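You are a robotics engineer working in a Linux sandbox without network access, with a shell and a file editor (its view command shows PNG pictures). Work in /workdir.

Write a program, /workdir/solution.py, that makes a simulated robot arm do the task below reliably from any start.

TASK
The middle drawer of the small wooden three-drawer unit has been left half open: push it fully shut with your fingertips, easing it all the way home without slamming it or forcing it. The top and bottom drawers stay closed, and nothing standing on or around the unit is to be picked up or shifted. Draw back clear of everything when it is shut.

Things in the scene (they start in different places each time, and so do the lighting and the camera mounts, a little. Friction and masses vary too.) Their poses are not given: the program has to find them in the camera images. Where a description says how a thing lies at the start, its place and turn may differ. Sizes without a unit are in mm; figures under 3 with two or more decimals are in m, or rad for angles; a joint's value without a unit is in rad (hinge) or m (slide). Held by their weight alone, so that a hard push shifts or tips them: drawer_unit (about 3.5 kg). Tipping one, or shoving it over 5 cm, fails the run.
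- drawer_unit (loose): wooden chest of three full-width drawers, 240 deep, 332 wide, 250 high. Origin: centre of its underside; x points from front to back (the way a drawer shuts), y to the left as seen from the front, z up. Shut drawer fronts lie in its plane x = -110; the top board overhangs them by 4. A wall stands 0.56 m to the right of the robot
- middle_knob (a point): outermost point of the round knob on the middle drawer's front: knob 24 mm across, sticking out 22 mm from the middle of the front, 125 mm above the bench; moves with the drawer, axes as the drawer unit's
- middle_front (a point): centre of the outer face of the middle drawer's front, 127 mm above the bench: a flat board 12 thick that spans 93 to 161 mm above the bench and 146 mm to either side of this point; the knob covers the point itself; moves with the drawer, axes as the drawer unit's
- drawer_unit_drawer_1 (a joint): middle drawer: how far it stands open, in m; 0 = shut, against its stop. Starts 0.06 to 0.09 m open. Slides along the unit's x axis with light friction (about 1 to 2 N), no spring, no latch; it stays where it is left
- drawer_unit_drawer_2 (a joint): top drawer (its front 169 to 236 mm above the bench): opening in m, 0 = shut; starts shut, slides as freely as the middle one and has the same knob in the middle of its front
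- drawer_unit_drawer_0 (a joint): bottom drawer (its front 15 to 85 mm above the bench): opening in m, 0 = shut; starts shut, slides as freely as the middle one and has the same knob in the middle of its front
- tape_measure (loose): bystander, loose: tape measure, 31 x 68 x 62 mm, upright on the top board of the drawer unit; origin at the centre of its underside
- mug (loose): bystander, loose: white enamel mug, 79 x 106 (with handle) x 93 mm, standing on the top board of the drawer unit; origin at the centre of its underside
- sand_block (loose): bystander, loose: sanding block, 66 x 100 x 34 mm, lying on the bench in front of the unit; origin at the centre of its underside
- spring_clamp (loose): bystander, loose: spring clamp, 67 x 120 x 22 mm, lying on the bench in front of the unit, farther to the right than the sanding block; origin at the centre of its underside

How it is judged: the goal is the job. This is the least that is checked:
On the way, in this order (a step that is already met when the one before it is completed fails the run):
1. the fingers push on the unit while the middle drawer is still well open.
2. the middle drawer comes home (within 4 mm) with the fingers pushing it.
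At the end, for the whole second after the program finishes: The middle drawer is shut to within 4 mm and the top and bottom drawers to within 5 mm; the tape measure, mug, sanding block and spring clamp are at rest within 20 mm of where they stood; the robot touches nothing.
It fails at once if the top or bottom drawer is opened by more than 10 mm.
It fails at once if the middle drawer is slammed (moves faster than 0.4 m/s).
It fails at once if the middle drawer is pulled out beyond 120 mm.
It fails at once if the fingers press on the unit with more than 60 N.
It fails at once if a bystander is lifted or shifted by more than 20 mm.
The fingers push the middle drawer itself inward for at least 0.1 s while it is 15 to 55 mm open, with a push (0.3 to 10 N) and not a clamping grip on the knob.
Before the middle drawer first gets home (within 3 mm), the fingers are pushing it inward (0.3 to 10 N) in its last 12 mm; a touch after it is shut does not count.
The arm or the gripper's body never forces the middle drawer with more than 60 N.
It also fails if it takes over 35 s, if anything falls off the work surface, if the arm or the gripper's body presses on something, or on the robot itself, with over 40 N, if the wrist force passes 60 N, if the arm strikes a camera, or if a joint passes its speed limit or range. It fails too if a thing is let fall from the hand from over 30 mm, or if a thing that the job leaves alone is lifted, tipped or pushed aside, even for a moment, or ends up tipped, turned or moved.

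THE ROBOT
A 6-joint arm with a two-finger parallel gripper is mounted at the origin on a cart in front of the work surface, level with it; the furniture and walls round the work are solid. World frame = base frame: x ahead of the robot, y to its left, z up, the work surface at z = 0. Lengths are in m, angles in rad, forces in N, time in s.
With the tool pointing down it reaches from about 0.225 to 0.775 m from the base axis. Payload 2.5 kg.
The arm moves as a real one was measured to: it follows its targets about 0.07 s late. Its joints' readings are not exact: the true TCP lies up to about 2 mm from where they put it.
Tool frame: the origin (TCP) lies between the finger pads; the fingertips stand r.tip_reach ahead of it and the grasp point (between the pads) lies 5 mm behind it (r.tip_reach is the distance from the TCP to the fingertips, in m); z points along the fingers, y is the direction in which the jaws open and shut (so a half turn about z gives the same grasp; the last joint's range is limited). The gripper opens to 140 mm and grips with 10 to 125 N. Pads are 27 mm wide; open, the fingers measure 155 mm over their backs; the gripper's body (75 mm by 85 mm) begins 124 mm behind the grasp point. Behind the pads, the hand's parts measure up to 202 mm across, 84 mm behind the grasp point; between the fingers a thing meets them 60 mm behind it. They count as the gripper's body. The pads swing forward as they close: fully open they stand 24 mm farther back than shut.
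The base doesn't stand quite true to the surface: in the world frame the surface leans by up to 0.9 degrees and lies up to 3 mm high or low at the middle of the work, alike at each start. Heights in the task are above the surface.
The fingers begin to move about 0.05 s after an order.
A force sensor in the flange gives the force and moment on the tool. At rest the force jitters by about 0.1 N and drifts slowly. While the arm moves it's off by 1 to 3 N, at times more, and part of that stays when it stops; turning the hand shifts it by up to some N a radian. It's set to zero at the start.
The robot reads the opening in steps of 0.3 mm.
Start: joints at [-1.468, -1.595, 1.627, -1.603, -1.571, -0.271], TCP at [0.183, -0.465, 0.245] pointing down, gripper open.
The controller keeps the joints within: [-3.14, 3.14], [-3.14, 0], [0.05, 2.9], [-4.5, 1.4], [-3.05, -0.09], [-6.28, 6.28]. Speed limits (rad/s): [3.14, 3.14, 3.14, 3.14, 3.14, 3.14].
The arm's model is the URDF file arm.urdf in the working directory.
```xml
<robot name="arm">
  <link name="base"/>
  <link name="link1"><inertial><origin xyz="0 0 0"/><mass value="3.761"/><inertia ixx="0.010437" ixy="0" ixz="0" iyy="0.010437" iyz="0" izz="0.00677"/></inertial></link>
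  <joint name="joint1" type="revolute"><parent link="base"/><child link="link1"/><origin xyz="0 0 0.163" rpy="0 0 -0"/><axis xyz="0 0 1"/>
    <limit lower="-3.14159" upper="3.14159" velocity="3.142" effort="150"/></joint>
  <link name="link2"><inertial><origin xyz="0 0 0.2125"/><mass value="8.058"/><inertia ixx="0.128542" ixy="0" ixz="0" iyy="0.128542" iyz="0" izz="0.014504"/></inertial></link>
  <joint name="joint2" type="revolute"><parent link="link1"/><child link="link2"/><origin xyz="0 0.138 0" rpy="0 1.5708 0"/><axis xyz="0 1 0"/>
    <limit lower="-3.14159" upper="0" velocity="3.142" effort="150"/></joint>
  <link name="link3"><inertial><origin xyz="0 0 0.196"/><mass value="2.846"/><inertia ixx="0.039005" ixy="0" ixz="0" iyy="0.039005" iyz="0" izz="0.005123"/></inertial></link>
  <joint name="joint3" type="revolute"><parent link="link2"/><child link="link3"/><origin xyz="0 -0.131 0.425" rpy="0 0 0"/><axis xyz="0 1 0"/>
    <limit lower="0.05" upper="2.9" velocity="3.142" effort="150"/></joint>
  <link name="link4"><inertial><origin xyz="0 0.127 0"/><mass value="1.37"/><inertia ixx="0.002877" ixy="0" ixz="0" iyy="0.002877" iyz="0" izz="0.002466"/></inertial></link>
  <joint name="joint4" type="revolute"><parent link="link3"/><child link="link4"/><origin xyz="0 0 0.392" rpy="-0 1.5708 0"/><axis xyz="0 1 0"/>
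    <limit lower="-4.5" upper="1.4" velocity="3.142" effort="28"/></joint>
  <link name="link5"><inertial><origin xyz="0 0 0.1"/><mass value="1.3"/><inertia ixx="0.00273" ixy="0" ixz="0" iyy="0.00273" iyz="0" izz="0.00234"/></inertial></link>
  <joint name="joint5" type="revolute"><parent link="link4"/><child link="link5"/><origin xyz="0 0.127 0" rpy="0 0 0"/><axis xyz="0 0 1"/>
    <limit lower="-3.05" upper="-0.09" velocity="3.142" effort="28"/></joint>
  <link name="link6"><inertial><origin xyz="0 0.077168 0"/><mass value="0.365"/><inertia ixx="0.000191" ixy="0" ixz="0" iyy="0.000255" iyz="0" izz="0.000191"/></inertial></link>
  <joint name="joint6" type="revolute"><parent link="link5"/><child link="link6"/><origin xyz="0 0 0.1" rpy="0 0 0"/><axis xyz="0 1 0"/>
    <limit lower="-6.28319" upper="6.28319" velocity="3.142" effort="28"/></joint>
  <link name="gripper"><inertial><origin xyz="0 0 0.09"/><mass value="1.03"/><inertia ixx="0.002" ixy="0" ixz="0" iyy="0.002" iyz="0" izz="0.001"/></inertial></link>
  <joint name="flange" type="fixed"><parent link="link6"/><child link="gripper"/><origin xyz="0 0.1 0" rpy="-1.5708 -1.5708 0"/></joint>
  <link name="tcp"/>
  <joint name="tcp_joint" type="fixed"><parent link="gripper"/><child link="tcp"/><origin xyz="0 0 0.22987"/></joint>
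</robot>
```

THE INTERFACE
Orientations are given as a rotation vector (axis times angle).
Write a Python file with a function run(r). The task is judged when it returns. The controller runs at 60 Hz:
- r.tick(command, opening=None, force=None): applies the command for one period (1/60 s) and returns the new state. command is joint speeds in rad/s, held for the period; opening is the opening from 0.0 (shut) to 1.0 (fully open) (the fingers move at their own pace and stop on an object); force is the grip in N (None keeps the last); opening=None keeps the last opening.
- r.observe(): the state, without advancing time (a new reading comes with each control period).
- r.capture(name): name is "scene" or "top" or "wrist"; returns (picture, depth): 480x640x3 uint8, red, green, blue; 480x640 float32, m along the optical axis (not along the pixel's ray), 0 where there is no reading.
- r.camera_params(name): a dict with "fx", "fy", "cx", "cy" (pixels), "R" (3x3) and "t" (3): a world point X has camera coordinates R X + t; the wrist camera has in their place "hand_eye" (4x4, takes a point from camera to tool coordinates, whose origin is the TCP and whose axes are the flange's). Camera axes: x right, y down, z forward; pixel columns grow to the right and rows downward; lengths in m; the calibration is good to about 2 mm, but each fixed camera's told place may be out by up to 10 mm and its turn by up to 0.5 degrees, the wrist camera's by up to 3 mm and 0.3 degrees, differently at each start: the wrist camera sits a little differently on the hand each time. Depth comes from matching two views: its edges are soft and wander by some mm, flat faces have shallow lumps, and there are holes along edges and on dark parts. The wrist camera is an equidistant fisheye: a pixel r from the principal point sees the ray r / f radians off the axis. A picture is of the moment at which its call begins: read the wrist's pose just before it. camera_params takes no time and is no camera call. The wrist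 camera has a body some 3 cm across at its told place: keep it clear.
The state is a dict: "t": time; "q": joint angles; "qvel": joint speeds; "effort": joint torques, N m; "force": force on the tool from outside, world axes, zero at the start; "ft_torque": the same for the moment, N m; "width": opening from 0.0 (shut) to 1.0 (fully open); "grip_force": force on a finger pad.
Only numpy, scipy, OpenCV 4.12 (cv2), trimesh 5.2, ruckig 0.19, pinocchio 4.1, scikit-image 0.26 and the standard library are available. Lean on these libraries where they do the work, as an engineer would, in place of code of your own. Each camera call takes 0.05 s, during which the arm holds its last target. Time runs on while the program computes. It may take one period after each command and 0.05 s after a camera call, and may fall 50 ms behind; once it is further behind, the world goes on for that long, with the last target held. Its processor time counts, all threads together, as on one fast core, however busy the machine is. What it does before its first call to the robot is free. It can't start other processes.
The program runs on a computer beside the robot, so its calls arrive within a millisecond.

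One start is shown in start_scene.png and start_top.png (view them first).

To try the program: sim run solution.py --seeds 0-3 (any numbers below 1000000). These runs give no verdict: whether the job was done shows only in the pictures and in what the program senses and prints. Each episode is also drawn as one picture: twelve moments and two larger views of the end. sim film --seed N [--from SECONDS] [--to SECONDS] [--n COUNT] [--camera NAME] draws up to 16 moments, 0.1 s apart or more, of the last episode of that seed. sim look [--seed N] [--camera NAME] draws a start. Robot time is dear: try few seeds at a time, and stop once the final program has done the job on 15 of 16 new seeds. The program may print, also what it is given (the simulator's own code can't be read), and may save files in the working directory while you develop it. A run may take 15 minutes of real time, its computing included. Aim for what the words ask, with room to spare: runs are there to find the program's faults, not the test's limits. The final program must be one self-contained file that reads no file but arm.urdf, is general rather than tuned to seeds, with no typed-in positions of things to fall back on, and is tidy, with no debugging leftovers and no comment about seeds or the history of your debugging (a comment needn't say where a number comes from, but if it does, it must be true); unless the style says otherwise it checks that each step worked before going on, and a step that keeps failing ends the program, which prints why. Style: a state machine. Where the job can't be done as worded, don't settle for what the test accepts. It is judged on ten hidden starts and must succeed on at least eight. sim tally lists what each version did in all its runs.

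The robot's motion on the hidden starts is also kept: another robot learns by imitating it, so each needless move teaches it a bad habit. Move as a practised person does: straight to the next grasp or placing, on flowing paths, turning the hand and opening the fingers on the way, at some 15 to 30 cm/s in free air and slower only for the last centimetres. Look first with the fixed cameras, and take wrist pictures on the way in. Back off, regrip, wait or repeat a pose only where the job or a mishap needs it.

View /workdir/start_scene.png

View /workdir/start_top.png

```bash
cd /workdir; ls -la; sim --help; cat arm.urdf | head -5; nproc
```

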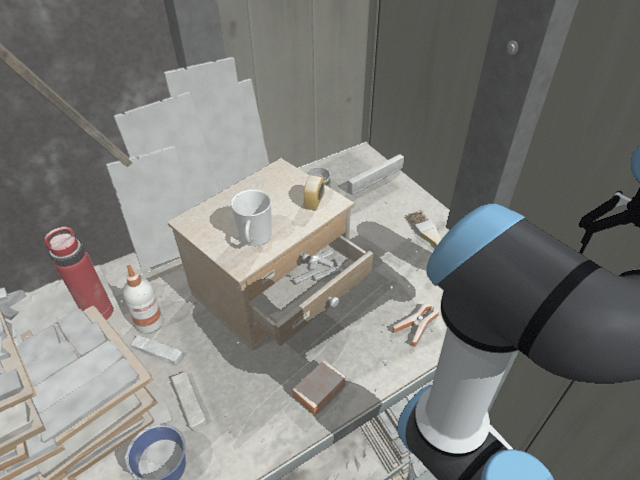

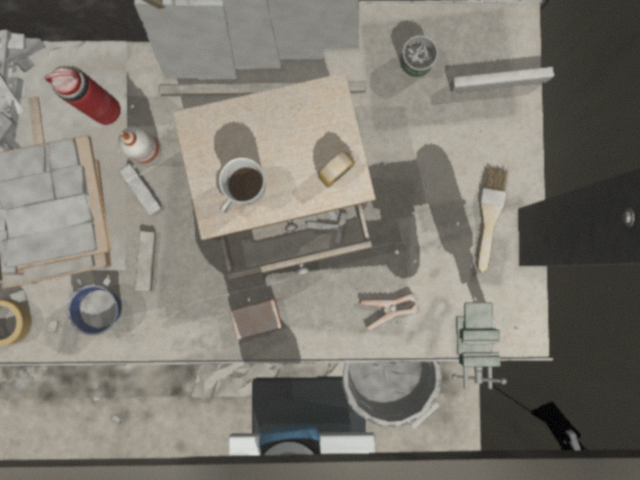

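```text
total 916
drwxr-xr-x  3 agent agent   4096 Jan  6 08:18 .
drwxr-xr-x 23 root  root    4096 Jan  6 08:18 ..
-rw-r--r--  1 agent agent   2854 Jan  1  1970 arm.urdf
drwxr-xr-x  2 agent agent   4096 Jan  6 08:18 pics
-rw-r--r--  1 agent agent 463161 Jan  1  1970 start_scene.png
-rw-r--r--  1 agent agent 452602 Jan  1  1970 start_top.png
usage: sim [-h] {run,look,film,tally} ...

positional arguments:
  {run,look,film,tally}

options:
  -h, --help            show this help message and exit
<robot name="arm">
  <link name="base"/>
  <link name="link1"><inertial><origin xyz="0 0 0"/><mass value="3.761"/><inertia ixx="0.010437" ixy="0" ixz="0" iyy="0.010437" iyz="0" izz="0.00677"/></inertial></link>
  <joint name="joint1" type="revolute"><parent link="base"/><child link="link1"/><origin xyz="0 0 0.163" rpy="0 0 -0"/><axis xyz="0 0 1"/>
    <limit lower="-3.14159" upper="3.14159" velocity="3.142" effort="150"/></joint>
4
```

```bash
cd /workdir; sim run --help; sim look --help; sim film --help; mkdir -p data; cat > grab.py <<'E'
import numpy as np, pickle, time, os
def run(r):
    s=r.observe(); d={'s':s,'tip':r.tip_reach}
    for n in ('scene','top','wrist'):
        d[n]=r.capture(n); d[n+'_p']=r.camera_params(n)
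    d['top2']=r.capture('top')
    k=len(os.listdir('data'))
    pickle.dump(d,open('data/g%d_%d.pkl'%(k,os.getpid()),'wb'))
    print(s,r.tip_reach,[d[n+'_p'] for n in ('scene','top','wrist')],[a for a in dir(r) if a[0]!='_'])
E
sim run grab.py --seeds 0-5; ls data pics
```

```text
usage: sim run [-h] [--seeds SEEDS] [--film] program

positional arguments:
  program

options:
  -h, --help     show this help message and exit
  --seeds SEEDS
  --film
usage: sim look [-h] [--seed SEED] [--camera CAMERA]

options:
  -h, --help       show this help message and exit
  --seed SEED
  --camera CAMERA
usage: sim film [-h] [--seed SEED] [--from START] [--to STOP] [--n N]
                [--camera CAMERA]

options:
  -h, --help       show this help message and exit
  --seed SEED
  --from START
  --to STOP
  --n N
  --camera CAMERA
seed 0: ran (1.5 s)
  peaks (forces smoothed over 0.04 s; joint_speed as a share of its limit): {'wrist_N': 0.02, 'joint_speed': 0.0}
  printed:
    {'t': 0.0, 'q': array([-1.468296, -1.5945  ,  1.6272  , -1.6035  , -1.5708  , -0.271308]), 'qvel': array([ 8.50070599e-04, -4.41528836e-04, -1.20149071e-03, -8.71137833e-05,
           -8.96717827e-04,  7.35200091e-05]), 'effort': array([ 1.62345466e-01, -2.28984881e+01, -2.36802995e+01, -2.63544059e+00,
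           -3.56503874e-03,  6.48661101e-03]), 'force': array([0., 0., 0.]), 'ft_torque': array([-8.26500659e-05, -1.16291283e-03,  7.03458066e-04]), 'grip_force': 0.0, 'width': 0.9996142857142856} 0.014 [{'fx': 511.4818366659899, 'fy': 511.4818366659899, 'cx': 334.13946182817165, 'cy': 251.28104833540147, 'R': array([[-0.60038885, -0.79958452, -0.01406523],
           [-0.58466606,  0.45087568, -0.67444549],
           [ 0.54561784, -0.39670609, -0.73819066]]), 't': array([0.28321738, 0.46096848, 0.92121391])}, {'fx': 675.3238939291957, 'fy': 675.3238939291957, 'cx': 330.3653685288271, 'cy': 234.75039580464585, 'R': array([[-1.59363321e-04, -9.99956477e-01,  9.32834920e-03],
           [-9.97836707e-01, -4.54243542e-04, -6.57396428e-02],
           [ 6.57410189e-02, -9.31864573e-03, -9.97793206e-01]]), 't': array([-0.03379916,  0.60120109,  1.43902067])}, {'fx': 371.64829954431775, 'fy': 371.64829954431775, 'cx': 318.12826098264924, 'cy': 234.56537759689704, 'hand_eye': array([[-8.58555790e-04, -9.68413341e-01, -2.49348881e-01,
             8.20419660e-02],
           [ 9.99999372e-01, -1.01118191e-03,  4.84007774e-04,
             1.90905616e-02],
           [-7.20856662e-04, -2.49348309e-01,  9.68413600e-01,
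            -2.10012592e-01],
           [ 0.00000000e+00,  0.00000000e+00,  0.00000000e+00,
             1.00000000e+00]])}] ['IKError', 'camera_params', 'capture', 'observe', 'tick', 'tip_reach']
seed 1: ran (1.5 s)
  peaks (forces smoothed over 0.04 s; joint_speed as a share of its limit): {'wrist_N': 0.02, 'joint_speed': 0.0}
  printed:
    {'t': 0.0, 'q': array([-1.468296, -1.5945  ,  1.6272  , -1.6035  , -1.5708  , -0.271296]), 'qvel': array([ 1.78724050e-04,  3.17236597e-05, -1.05830407e-03,  2.76529029e-04,
            9.71430061e-04,  9.20605181e-04]), 'effort': array([ 1.65857249e-01, -2.29197238e+01, -2.36722844e+01, -2.63303562e+00,
            1.43302224e-02,  1.50895173e-02]), 'force': array([0., 0., 0.]), 'ft_torque': array([0.01347882, 0.00898536, 0.00507897]), 'grip_force': 0.0, 'width': 0.9996142857142856} 0.014 [{'fx': 511.4818366659899, 'fy': 511.4818366659899, 'cx': 334.13946182817165, 'cy': 251.28104833540147, 'R': array([[-5.57785309e-01, -8.29985257e-01,  1.50174534e-04],
           [-6.08088772e-01,  4.08538297e-01, -6.80679443e-01],
           [ 5.64892551e-01, -3.79764313e-01, -7.32581376e-01]]), 't': array([0.30964357, 0.48395753, 0.90668518])}, {'fx': 675.3238939291957, 'fy': 675.3238939291957, 'cx': 330.3653685288271, 'cy': 234.75039580464585, 'R': array([[-0.0191595 , -0.99975362,  0.01120801],
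           [-0.99895353,  0.01867612, -0.04174987],
           [ 0.04153026, -0.01199619, -0.99906523]]), 't': array([-0.03622247,  0.56143988,  1.44560299])}, {'fx': 371.64829954431775, 'fy': 371.64829954431775, 'cx': 318.12826098264924, 'cy': 234.56537759689704, 'hand_eye': array([[-8.58555790e-04, -9.68413341e-01, -2.49348881e-01,
             8.20419209e-02],
           [ 9.99999372e-01, -1.01118191e-03,  4.84007774e-04,
             1.90909998e-02],
           [-7.20856662e-04, -2.49348309e-01,  9.68413600e-01,
            -2.10012090e-01],
           [ 0.00000000e+00,  0.00000000e+00,  0.00000000e+00,
             1.00000000e+00]])}] ['IKError', 'camera_params', 'capture', 'observe', 'tick', 'tip_reach']
seed 2: ran (1.5 s)
  peaks (forces smoothed over 0.04 s; joint_speed as a share of its limit): {'wrist_N': 0.02, 'joint_speed': 0.0}
  printed:
    {'t': 0.0, 'q': array([-1.468296, -1.5945  ,  1.6272  , -1.6035  , -1.5708  , -0.271296]), 'qvel': array([ 5.76590836e-05, -5.74408889e-04,  3.88076941e-04,  6.67208701e-04,
            5.01022047e-04, -6.40330596e-04]), 'effort': array([ 1.62403643e-01, -2.29339987e+01, -2.36809324e+01, -2.63576343e+00,
           -2.09559773e-03, -1.16563711e-02]), 'force': array([0., 0., 0.]), 'ft_torque': array([-0.00020692,  0.00195818,  0.00147665]), 'grip_force': 0.0, 'width': 0.9996142857142856} 0.014 [{'fx': 511.4818366659899, 'fy': 511.4818366659899, 'cx': 334.13946182817165, 'cy': 251.28104833540147, 'R': array([[-0.56806097, -0.82297775,  0.00378824],
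           [-0.60812595,  0.416649  , -0.6757118 ],
           [ 0.55451742, -0.38614923, -0.73715616]]), 't': array([0.27551907, 0.47215359, 0.9245248 ])}, {'fx': 675.3238939291957, 'fy': 675.3238939291957, 'cx': 330.3653685288271, 'cy': 234.75039580464585, 'R': array([[-0.03003755, -0.99954624,  0.00224786],
           [-0.99741899,  0.02982674, -0.06531244],
           [ 0.06521576, -0.00420389, -0.99786233]]), 't': array([-0.02716657,  0.58785028,  1.46618964])}, {'fx': 371.64829954431775, 'fy': 371.64829954431775, 'cx': 318.12826098264924, 'cy': 234.56537759689704, 'hand_eye': array([[-8.58555790e-04, -9.68413341e-01, -2.49348881e-01,
             8.20422713e-02],
           [ 9.99999372e-01, -1.01118191e-03,  4.84007774e-04,
             1.90961568e-02],
           [-7.20856662e-04, -2.49348309e-01,  9.68413600e-01,
            -2.10013730e-01],
           [ 0.00000000e+00,  0.00000000e+00,  0.00000000e+00,
             1.00000000e+00]])}] ['IKError', 'camera_params', 'capture', 'observe', 'tick', 'tip_reach']
seed 3: ran (1.5 s)
  peaks (forces smoothed over 0.04 s; joint_speed as a share of its limit): {'wrist_N': 0.02, 'joint_speed': 0.0}
  printed:
    {'t': 0.0, 'q': array([-1.468296, -1.5945  ,  1.6272  , -1.6035  , -1.5708  , -0.271296]), 'qvel': array([-0.00010222,  0.00034565, -0.00012304,  0.00086046, -0.00027901,
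           -0.00041235]), 'effort': array([ 1.48849592e-01, -2.29579820e+01, -2.36845808e+01, -2.61759507e+00,
            5.54629668e-03, -2.31345051e-03]), 'force': array([0., 0., 0.]), 'ft_torque': array([-0.01061113,  0.00166199,  0.00808913]), 'grip_force': 0.0, 'width': 0.9996142857142856} 0.014 [{'fx': 511.4818366659899, 'fy': 511.4818366659899, 'cx': 334.13946182817165, 'cy': 251.28104833540147, 'R': array([[-0.5430348 , -0.83936632,  0.02402882],
           [-0.62601427,  0.38560127, -0.67780365],
           [ 0.55966002, -0.38311335, -0.7348502 ]]), 't': array([0.27973526, 0.48997387, 0.92343031])}, {'fx': 675.3238939291957, 'fy': 675.3238939291957, 'cx': 330.3653685288271, 'cy': 234.75039580464585, 'R': array([[-0.0123587 , -0.99989769,  0.00720207],
           [-0.99871041,  0.01198868, -0.04933353],
           [ 0.04924214, -0.00780248, -0.99875639]]), 't': array([-0.04327947,  0.57827987,  1.46857213])}, {'fx': 371.64829954431775, 'fy': 371.64829954431775, 'cx': 318.12826098264924, 'cy': 234.56537759689704, 'hand_eye': array([[-8.58555790e-04, -9.68413341e-01, -2.49348881e-01,
             8.20419531e-02],
           [ 9.99999372e-01, -1.01118191e-03,  4.84007774e-04,
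             1.90924730e-02],
           [-7.20856662e-04, -2.49348309e-01,  9.68413600e-01,
            -2.10011990e-01],
           [ 0.00000000e+00,  0.00000000e+00,  0.00000000e+00,
             1.00000000e+00]])}] ['IKError', 'camera_params', 'capture', 'observe', 'tick', 'tip_reach']
seed 4: ran (1.5 s)
  peaks (forces smoothed over 0.04 s; joint_speed as a share of its limit): {'wrist_N': 0.02, 'joint_speed': 0.0}
  printed:
    {'t': 0.0, 'q': array([-1.468296, -1.5945  ,  1.6272  , -1.6035  , -1.5708  , -0.271296]), 'qvel': array([ 2.58498803e-04,  9.04771581e-05, -5.05421221e-04, -1.16410499e-04,
           -5.35311326e-04,  3.04451988e-04]), 'effort': array([ 1.59579424e-01, -2.29465637e+01, -2.36846533e+01, -2.62934140e+00,
           -1.65783214e-02, -8.85296103e-03]), 'force': array([0., 0., 0.]), 'ft_torque': array([ 0.00188233, -0.00352059,  0.01647462]), 'grip_force': 0.0, 'width': 0.9996142857142856} 0.014 [{'fx': 511.4818366659899, 'fy': 511.4818366659899, 'cx': 334.13946182817165, 'cy': 251.28104833540147, 'R': array([[-0.57261153, -0.81971776,  0.01337244],
           [-0.61196235,  0.41651668, -0.6723213 ],
           [ 0.54554387, -0.39316236, -0.74013867]]), 't': array([0.29209851, 0.48255282, 0.94341413])}, {'fx': 675.3238939291957, 'fy': 675.3238939291957, 'cx': 330.3653685288271, 'cy': 234.75039580464585, 'R': array([[-0.03554209, -0.9992727 ,  0.01381398],
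           [-0.99705855,  0.03451734, -0.06843096],
           [ 0.06790437, -0.01620553, -0.99756021]]), 't': array([-0.03407693,  0.60286178,  1.42471766])}, {'fx': 371.64829954431775, 'fy': 371.64829954431775, 'cx': 318.12826098264924, 'cy': 234.56537759689704, 'hand_eye': array([[-8.58555790e-04, -9.68413341e-01, -2.49348881e-01,
             8.20418424e-02],
           [ 9.99999372e-01, -1.01118191e-03,  4.84007774e-04,
             1.90893370e-02],
           [-7.20856662e-04, -2.49348309e-01,  9.68413600e-01,
            -2.10011819e-01],
           [ 0.00000000e+00,  0.00000000e+00,  0.00000000e+00,
             1.00000000e+00]])}] ['IKError', 'camera_params', 'capture', 'observe', 'tick', 'tip_reach']
seed 5: ran (1.5 s)
  peaks (forces smoothed over 0.04 s; joint_speed as a share of its limit): {'wrist_N': 0.02, 'joint_speed': 0.0}
  printed:
    {'t': 0.0, 'q': array([-1.468296, -1.5945  ,  1.6272  , -1.6035  , -1.5708  , -0.271308]), 'qvel': array([ 6.28403729e-04,  8.85171090e-04, -7.02586172e-04, -5.49558669e-04,
            2.11979018e-04,  5.82558049e-05]), 'effort': array([ 1.61181269e-01, -2.29762444e+01, -2.37008737e+01, -2.62187733e+00,
           -2.09247758e-02,  7.54833269e-03]), 'force': array([0., 0., 0.]), 'ft_torque': array([-0.01585502, -0.00557638, -0.00135265]), 'grip_force': 0.0, 'width': 0.9996142857142856} 0.014 [{'fx': 511.4818366659899, 'fy': 511.4818366659899, 'cx': 334.13946182817165, 'cy': 251.28104833540147, 'R': array([[-5.63932389e-01, -8.25820730e-01,  6.18176172e-04],
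           [-5.89821762e-01,  4.02250422e-01, -7.00217742e-01],
           [ 5.78005666e-01, -3.95240078e-01, -7.13929080e-01]]), 't': array([0.31088091, 0.49756643, 0.90493459])}, {'fx': 675.3238939291957, 'fy': 675.3238939291957, 'cx': 330.3653685288271, 'cy': 234.75039580464585, 'R': array([[-0.0225588 , -0.99969041,  0.01049727],
           [-0.99694125,  0.02170839, -0.07507919],
           [ 0.07482807, -0.01215886, -0.99712232]]), 't': array([-0.0369337 ,  0.59021764,  1.45363432])}, {'fx': 371.64829954431775, 'fy': 371.64829954431775, 'cx': 318.12826098264924, 'cy': 234.56537759689704, 'hand_eye': array([[-8.58555790e-04, -9.68413341e-01, -2.49348881e-01,
             8.20422862e-02],
           [ 9.99999372e-01, -1.01118191e-03,  4.84007774e-04,
             1.90960706e-02],
           [-7.20856662e-04, -2.49348309e-01,  9.68413600e-01,
            -2.10013883e-01],
           [ 0.00000000e+00,  0.00000000e+00,  0.00000000e+00,
             1.00000000e+00]])}] ['IKError', 'camera_params', 'capture', 'observe', 'tick', 'tip_reach']
6 run
data:
g0_931.pkl
g1_934.pkl
g2_935.pkl
g3_936.pkl
g4_970.pkl
g5_971.pkl

pics:
```

```bash
cd /workdir; cat > viz.py <<'E'
import numpy as np,pickle,glob,cv2
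fs=sorted(glob.glob('data/g*.pkl'))
def cloud(d,p):
    v,u=np.mgrid[:480,:640]
    P=np.stack([(u-p['cx'])/p['fx']*d,(v-p['cy'])/p['fy']*d,d],-1)
    return (P-p['t'])@p['R']
if __name__=='__main__':
  rows=[]
  for f in fs:
    d=pickle.load(open(f,'rb'))
    rows.append(np.hstack([d[n][0][...,::-1] for n in('scene','top')]))
    print([(-d[n+'_p']['R'].T@d[n+'_p']['t']).round(3) for n in('scene','top')])
  cv2.imwrite('a.png',np.vstack([np.hstack(rows[i:i+2]) for i in (0,2,4)]))
  d=pickle.load(open(fs[0],'rb'));o=[]
  for n in('scene','top'):
    P=cloud(d[n][1],d[n+'_p']); im=cv2.applyColorMap(np.clip((P[...,2]+.02)/.38*255,0,255).astype('u1'),cv2.COLORMAP_TURBO); im[d[n][1]==0]=0;o.append(im)
  w=cv2.applyColorMap(np.clip(d['wrist'][1]*200,0,255).astype('u1'),cv2.COLORMAP_TURBO)
  cv2.imwrite('b.png',np.vstack([np.hstack(o),np.hstack([d['wrist'][0][...,::-1],w])]))
E
python3 viz.py
```

View /workdir/a.png

View /workdir/b.png

```text
[array([-0.063,  0.384,  0.995]), array([ 0.505, -0.02 ,  1.476])]
[array([-0.045,  0.404,  0.994]), array([ 0.5  , -0.029,  1.468])]
[array([-0.069,  0.387,  1.   ]), array([ 0.49 , -0.039,  1.502])]
[array([-0.058,  0.4  ,  1.004]), array([ 0.505, -0.039,  1.496])]
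[array([-0.054,  0.414,  0.994]), array([ 0.479, -0.032,  1.494])]
[array([-0.052,  0.409,  1.019]), array([ 0.503, -0.032,  1.463])]
```

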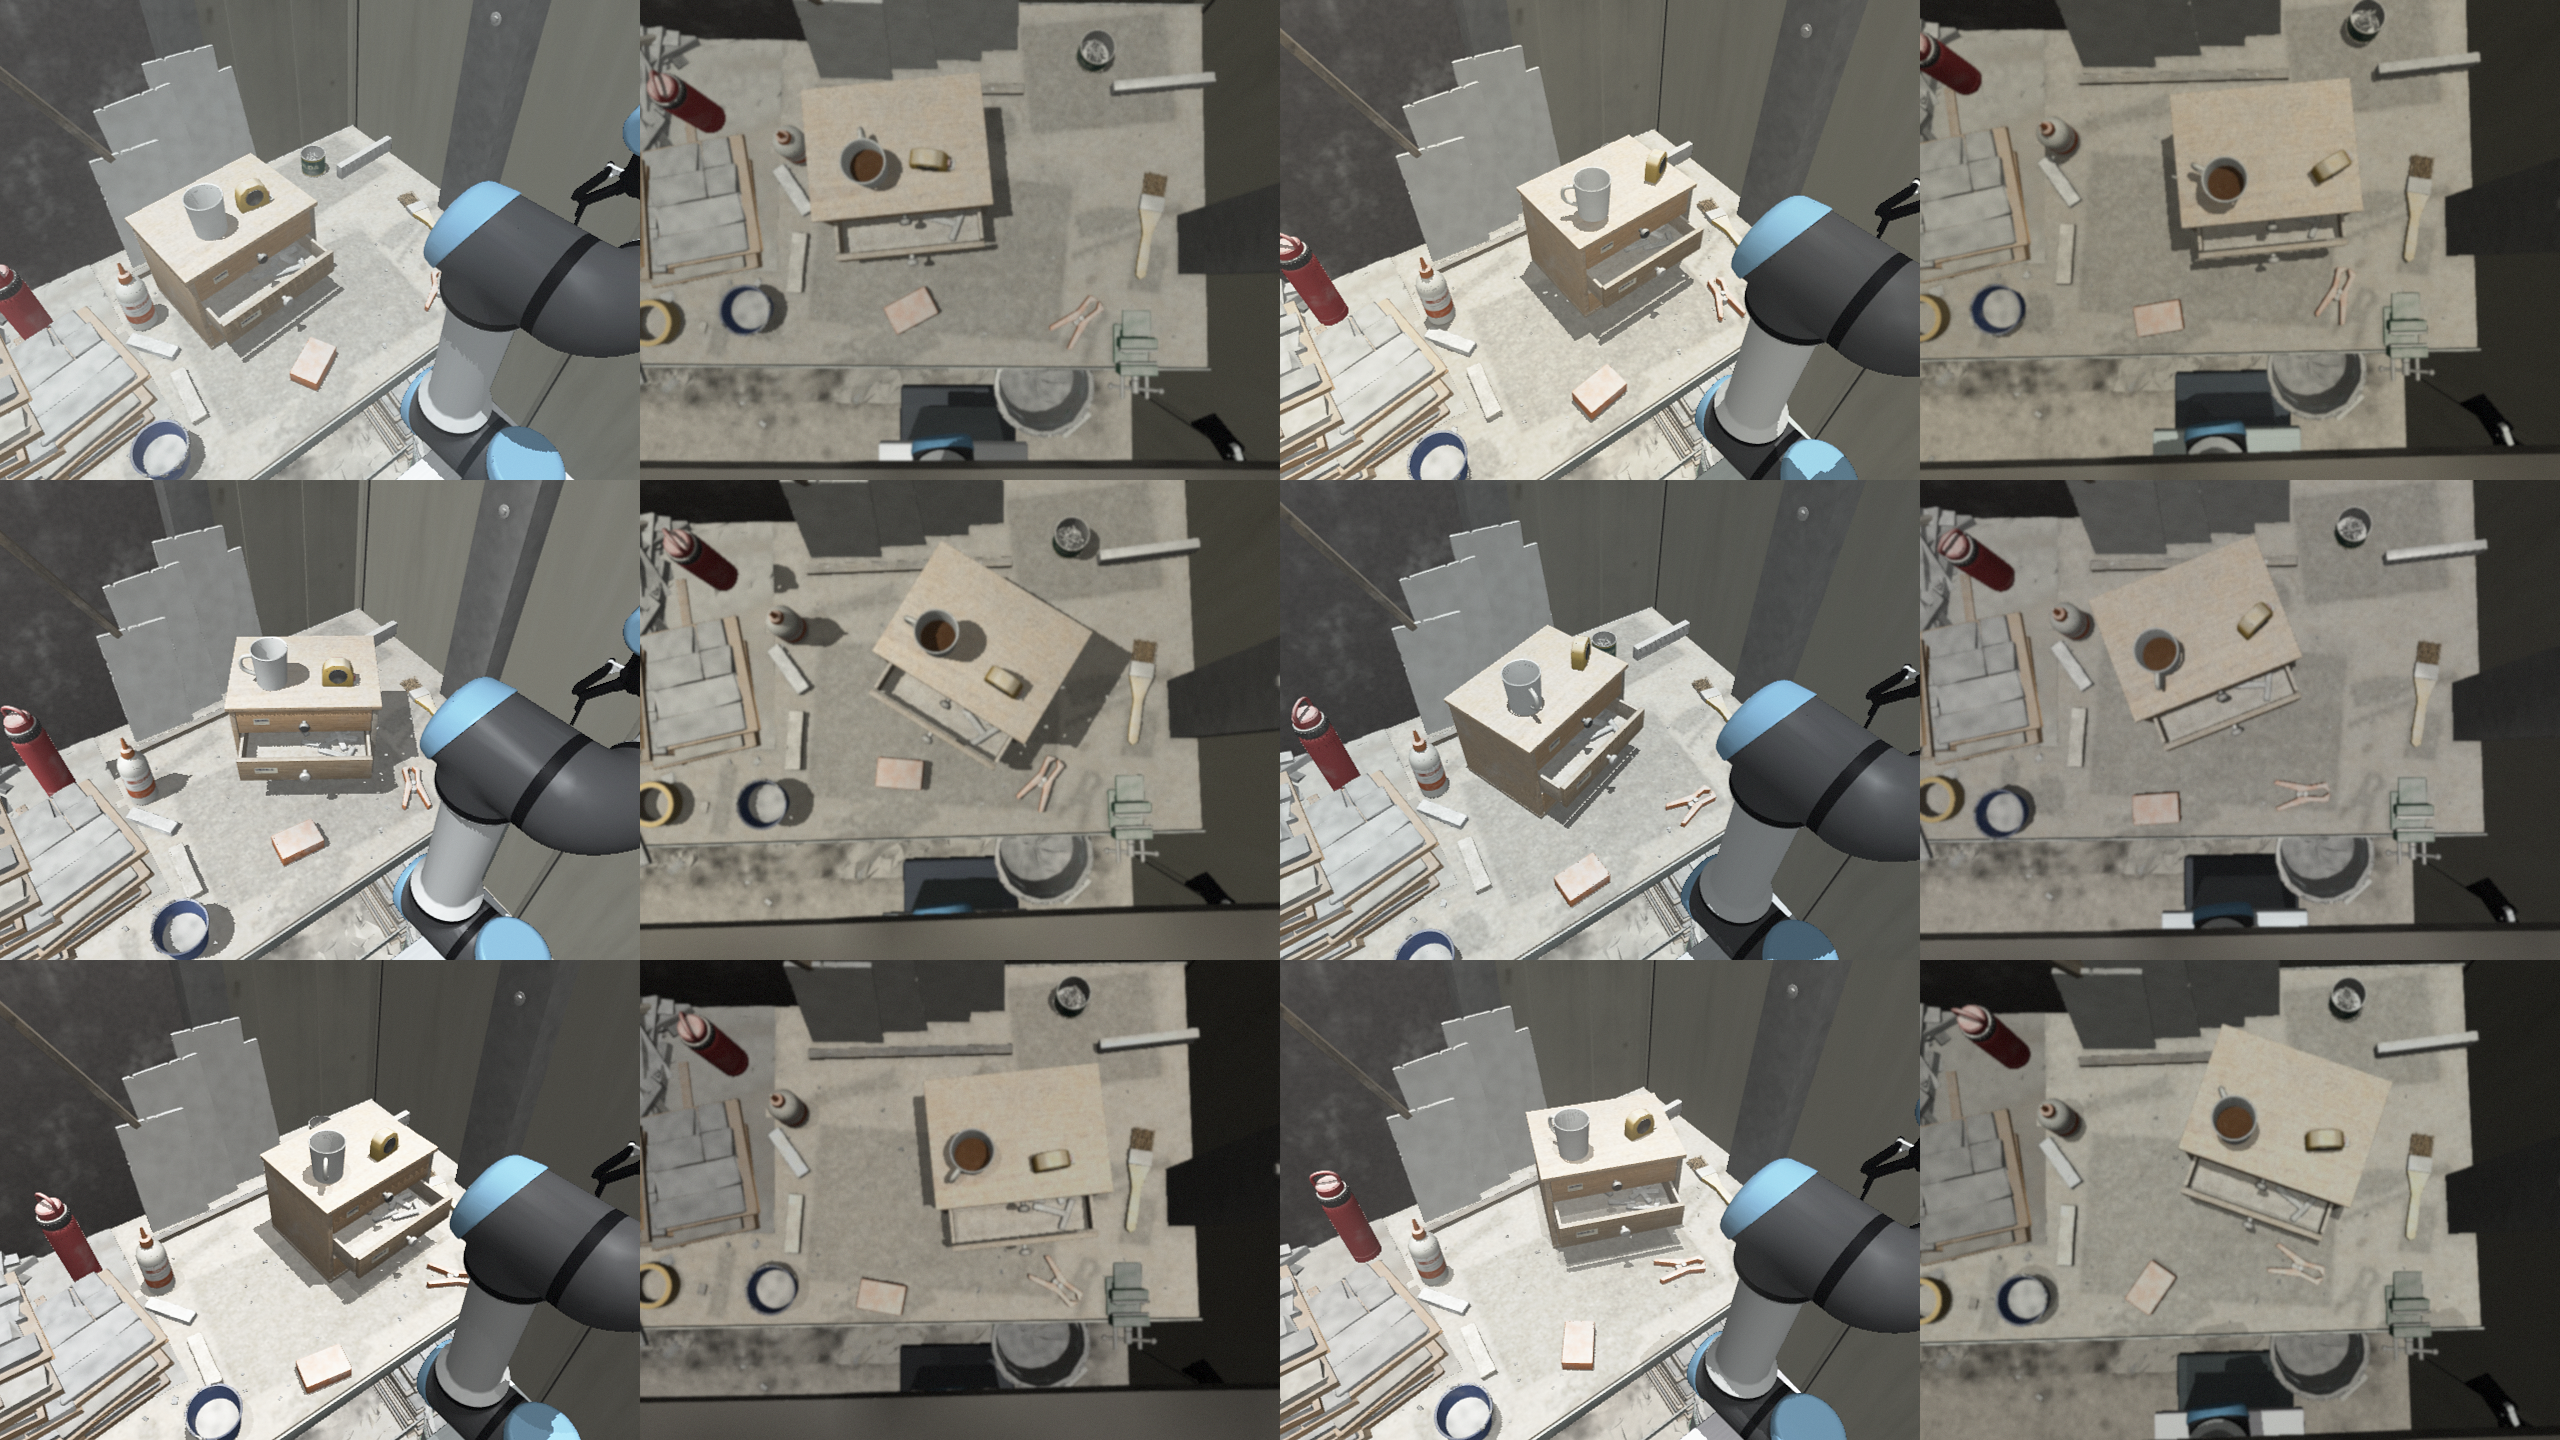

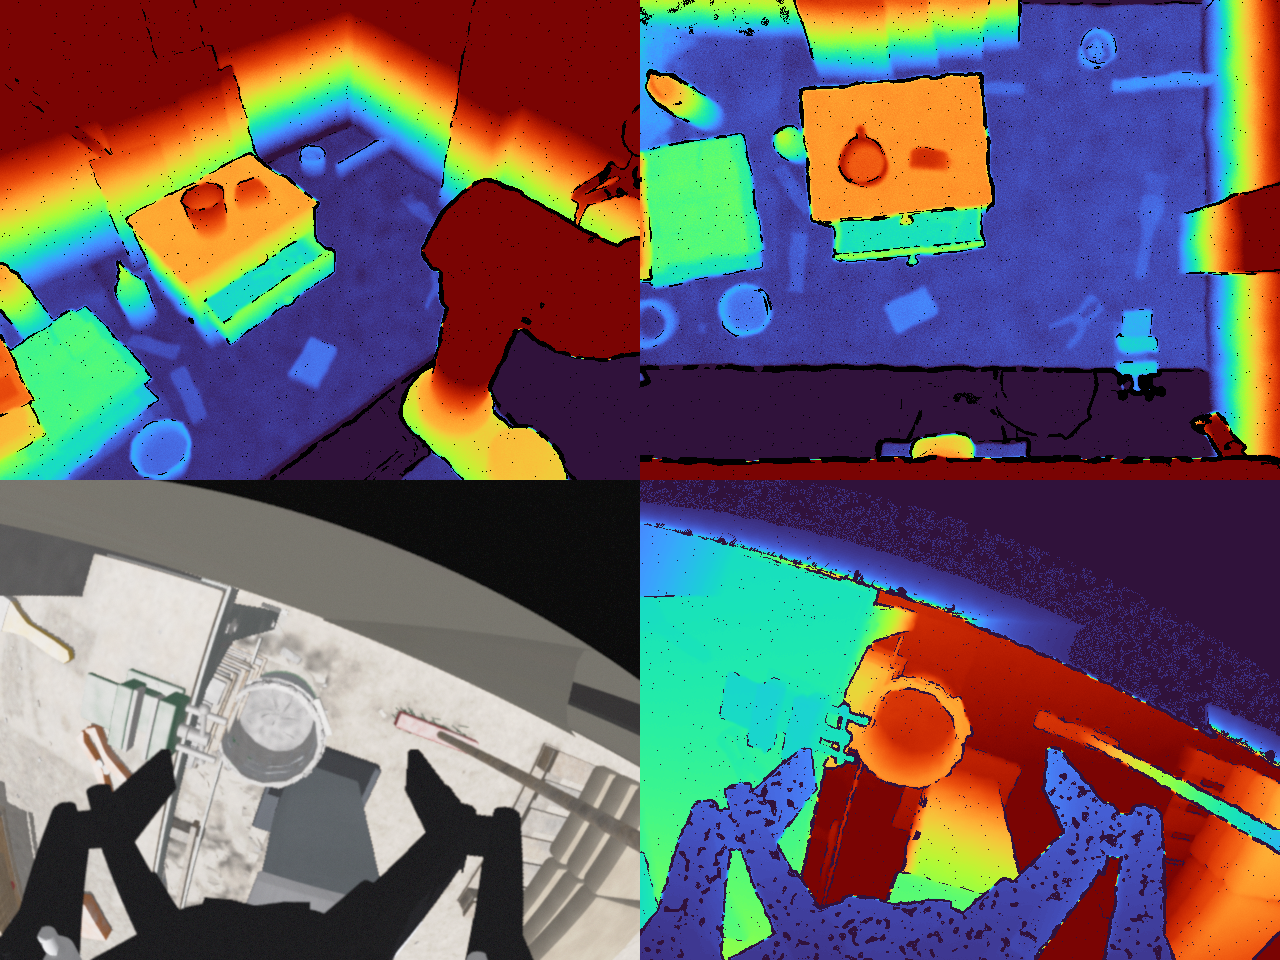

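```bash
cd /workdir; cat > an.py <<'E'
from viz import *
ims=[]
for f in fs:
    d=pickle.load(open(f,'rb'))
    P=cloud(d['top'][1],d['top_p']);ok=d['top'][1]>0
    m=(ok&(abs(P[...,2]-.25)<.018)).astype('u1')
    m=cv2.morphologyEx(m,cv2.MORPH_OPEN,np.ones((5,5)))
    n,l,st,_=cv2.connectedComponentsWithStats(m);k=1+st[1:,4].argmax()
    Q=P[l==k];(c,s,a)=cv2.minAreaRect(Q[:,:2].astype('f4'))
    if s[0]>s[1]: a-=90;s=s[::-1]
    a=(a+90)%180-90
    print(np.round(c,3),np.round(s,3),round(a,1),np.median(Q[:,2]))
    a=np.radians(a);R=np.array([[np.cos(a),-np.sin(a),0],[np.sin(a),np.cos(a),0],[0,0,1]])
    im=np.full((400,400,3),255,'u1');im2=im.copy()
    for n,col in(('scene',(0,0,255)),('top',(255,0,0))):
        U=(cloud(d[n][1],d[n+'_p'])[d[n][1]>0]-[*c,0])@R
        V=U[(abs(U[:,1])<.13)]
        u=((V[:,0]+.28)*1000).astype(int);v=(380-V[:,2]*1000).astype(int);g=(u>=0)&(u<400)&(v>=0)&(v<400);im[v[g],u[g]]=col
    ims.append(im)
cv2.imwrite('a.png',np.vstack([np.hstack(ims[:3]),np.hstack(ims[3:6])]))
d=pickle.load(open(fs[0],'rb'))
U=np.vstack([cloud(d[n][1],d[n+'_p'])[d[n][1]>0] for n in('scene','top')])
im=np.zeros((1000,1000));u=((-U[:,1]+1)*500).astype(int);v=((1.3-U[:,0])*500).astype(int);g=(u>=0)&(u<1000)&(v>=0)&(v<1000)&(U[:,2]<1)
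np.maximum.at(im,(v[g],u[g]),U[g,2]+.1);cv2.imwrite('b.png',cv2.applyColorMap(np.clip(im*300,0,255).astype('u1'),cv2.COLORMAP_TURBO))
E
python3 an.py
```

View /workdir/a.png

View /workdir/b.png

```text
[0.75  0.106] [0.247 0.334] 6.0 0.25479599045317114
[ 0.701 -0.076] [0.247 0.331] 3.9 0.24587337513088467
[ 0.712 -0.07 ] [0.25  0.335] -33.4 0.25705811294742004
[0.731 0.053] [0.252 0.332] 20.3 0.2547733674083956
[ 0.684 -0.14 ] [0.243 0.333] 4.5 0.2476686358910289
[ 0.732 -0.121] [0.247 0.329] -20.5 0.2413461138928678
```

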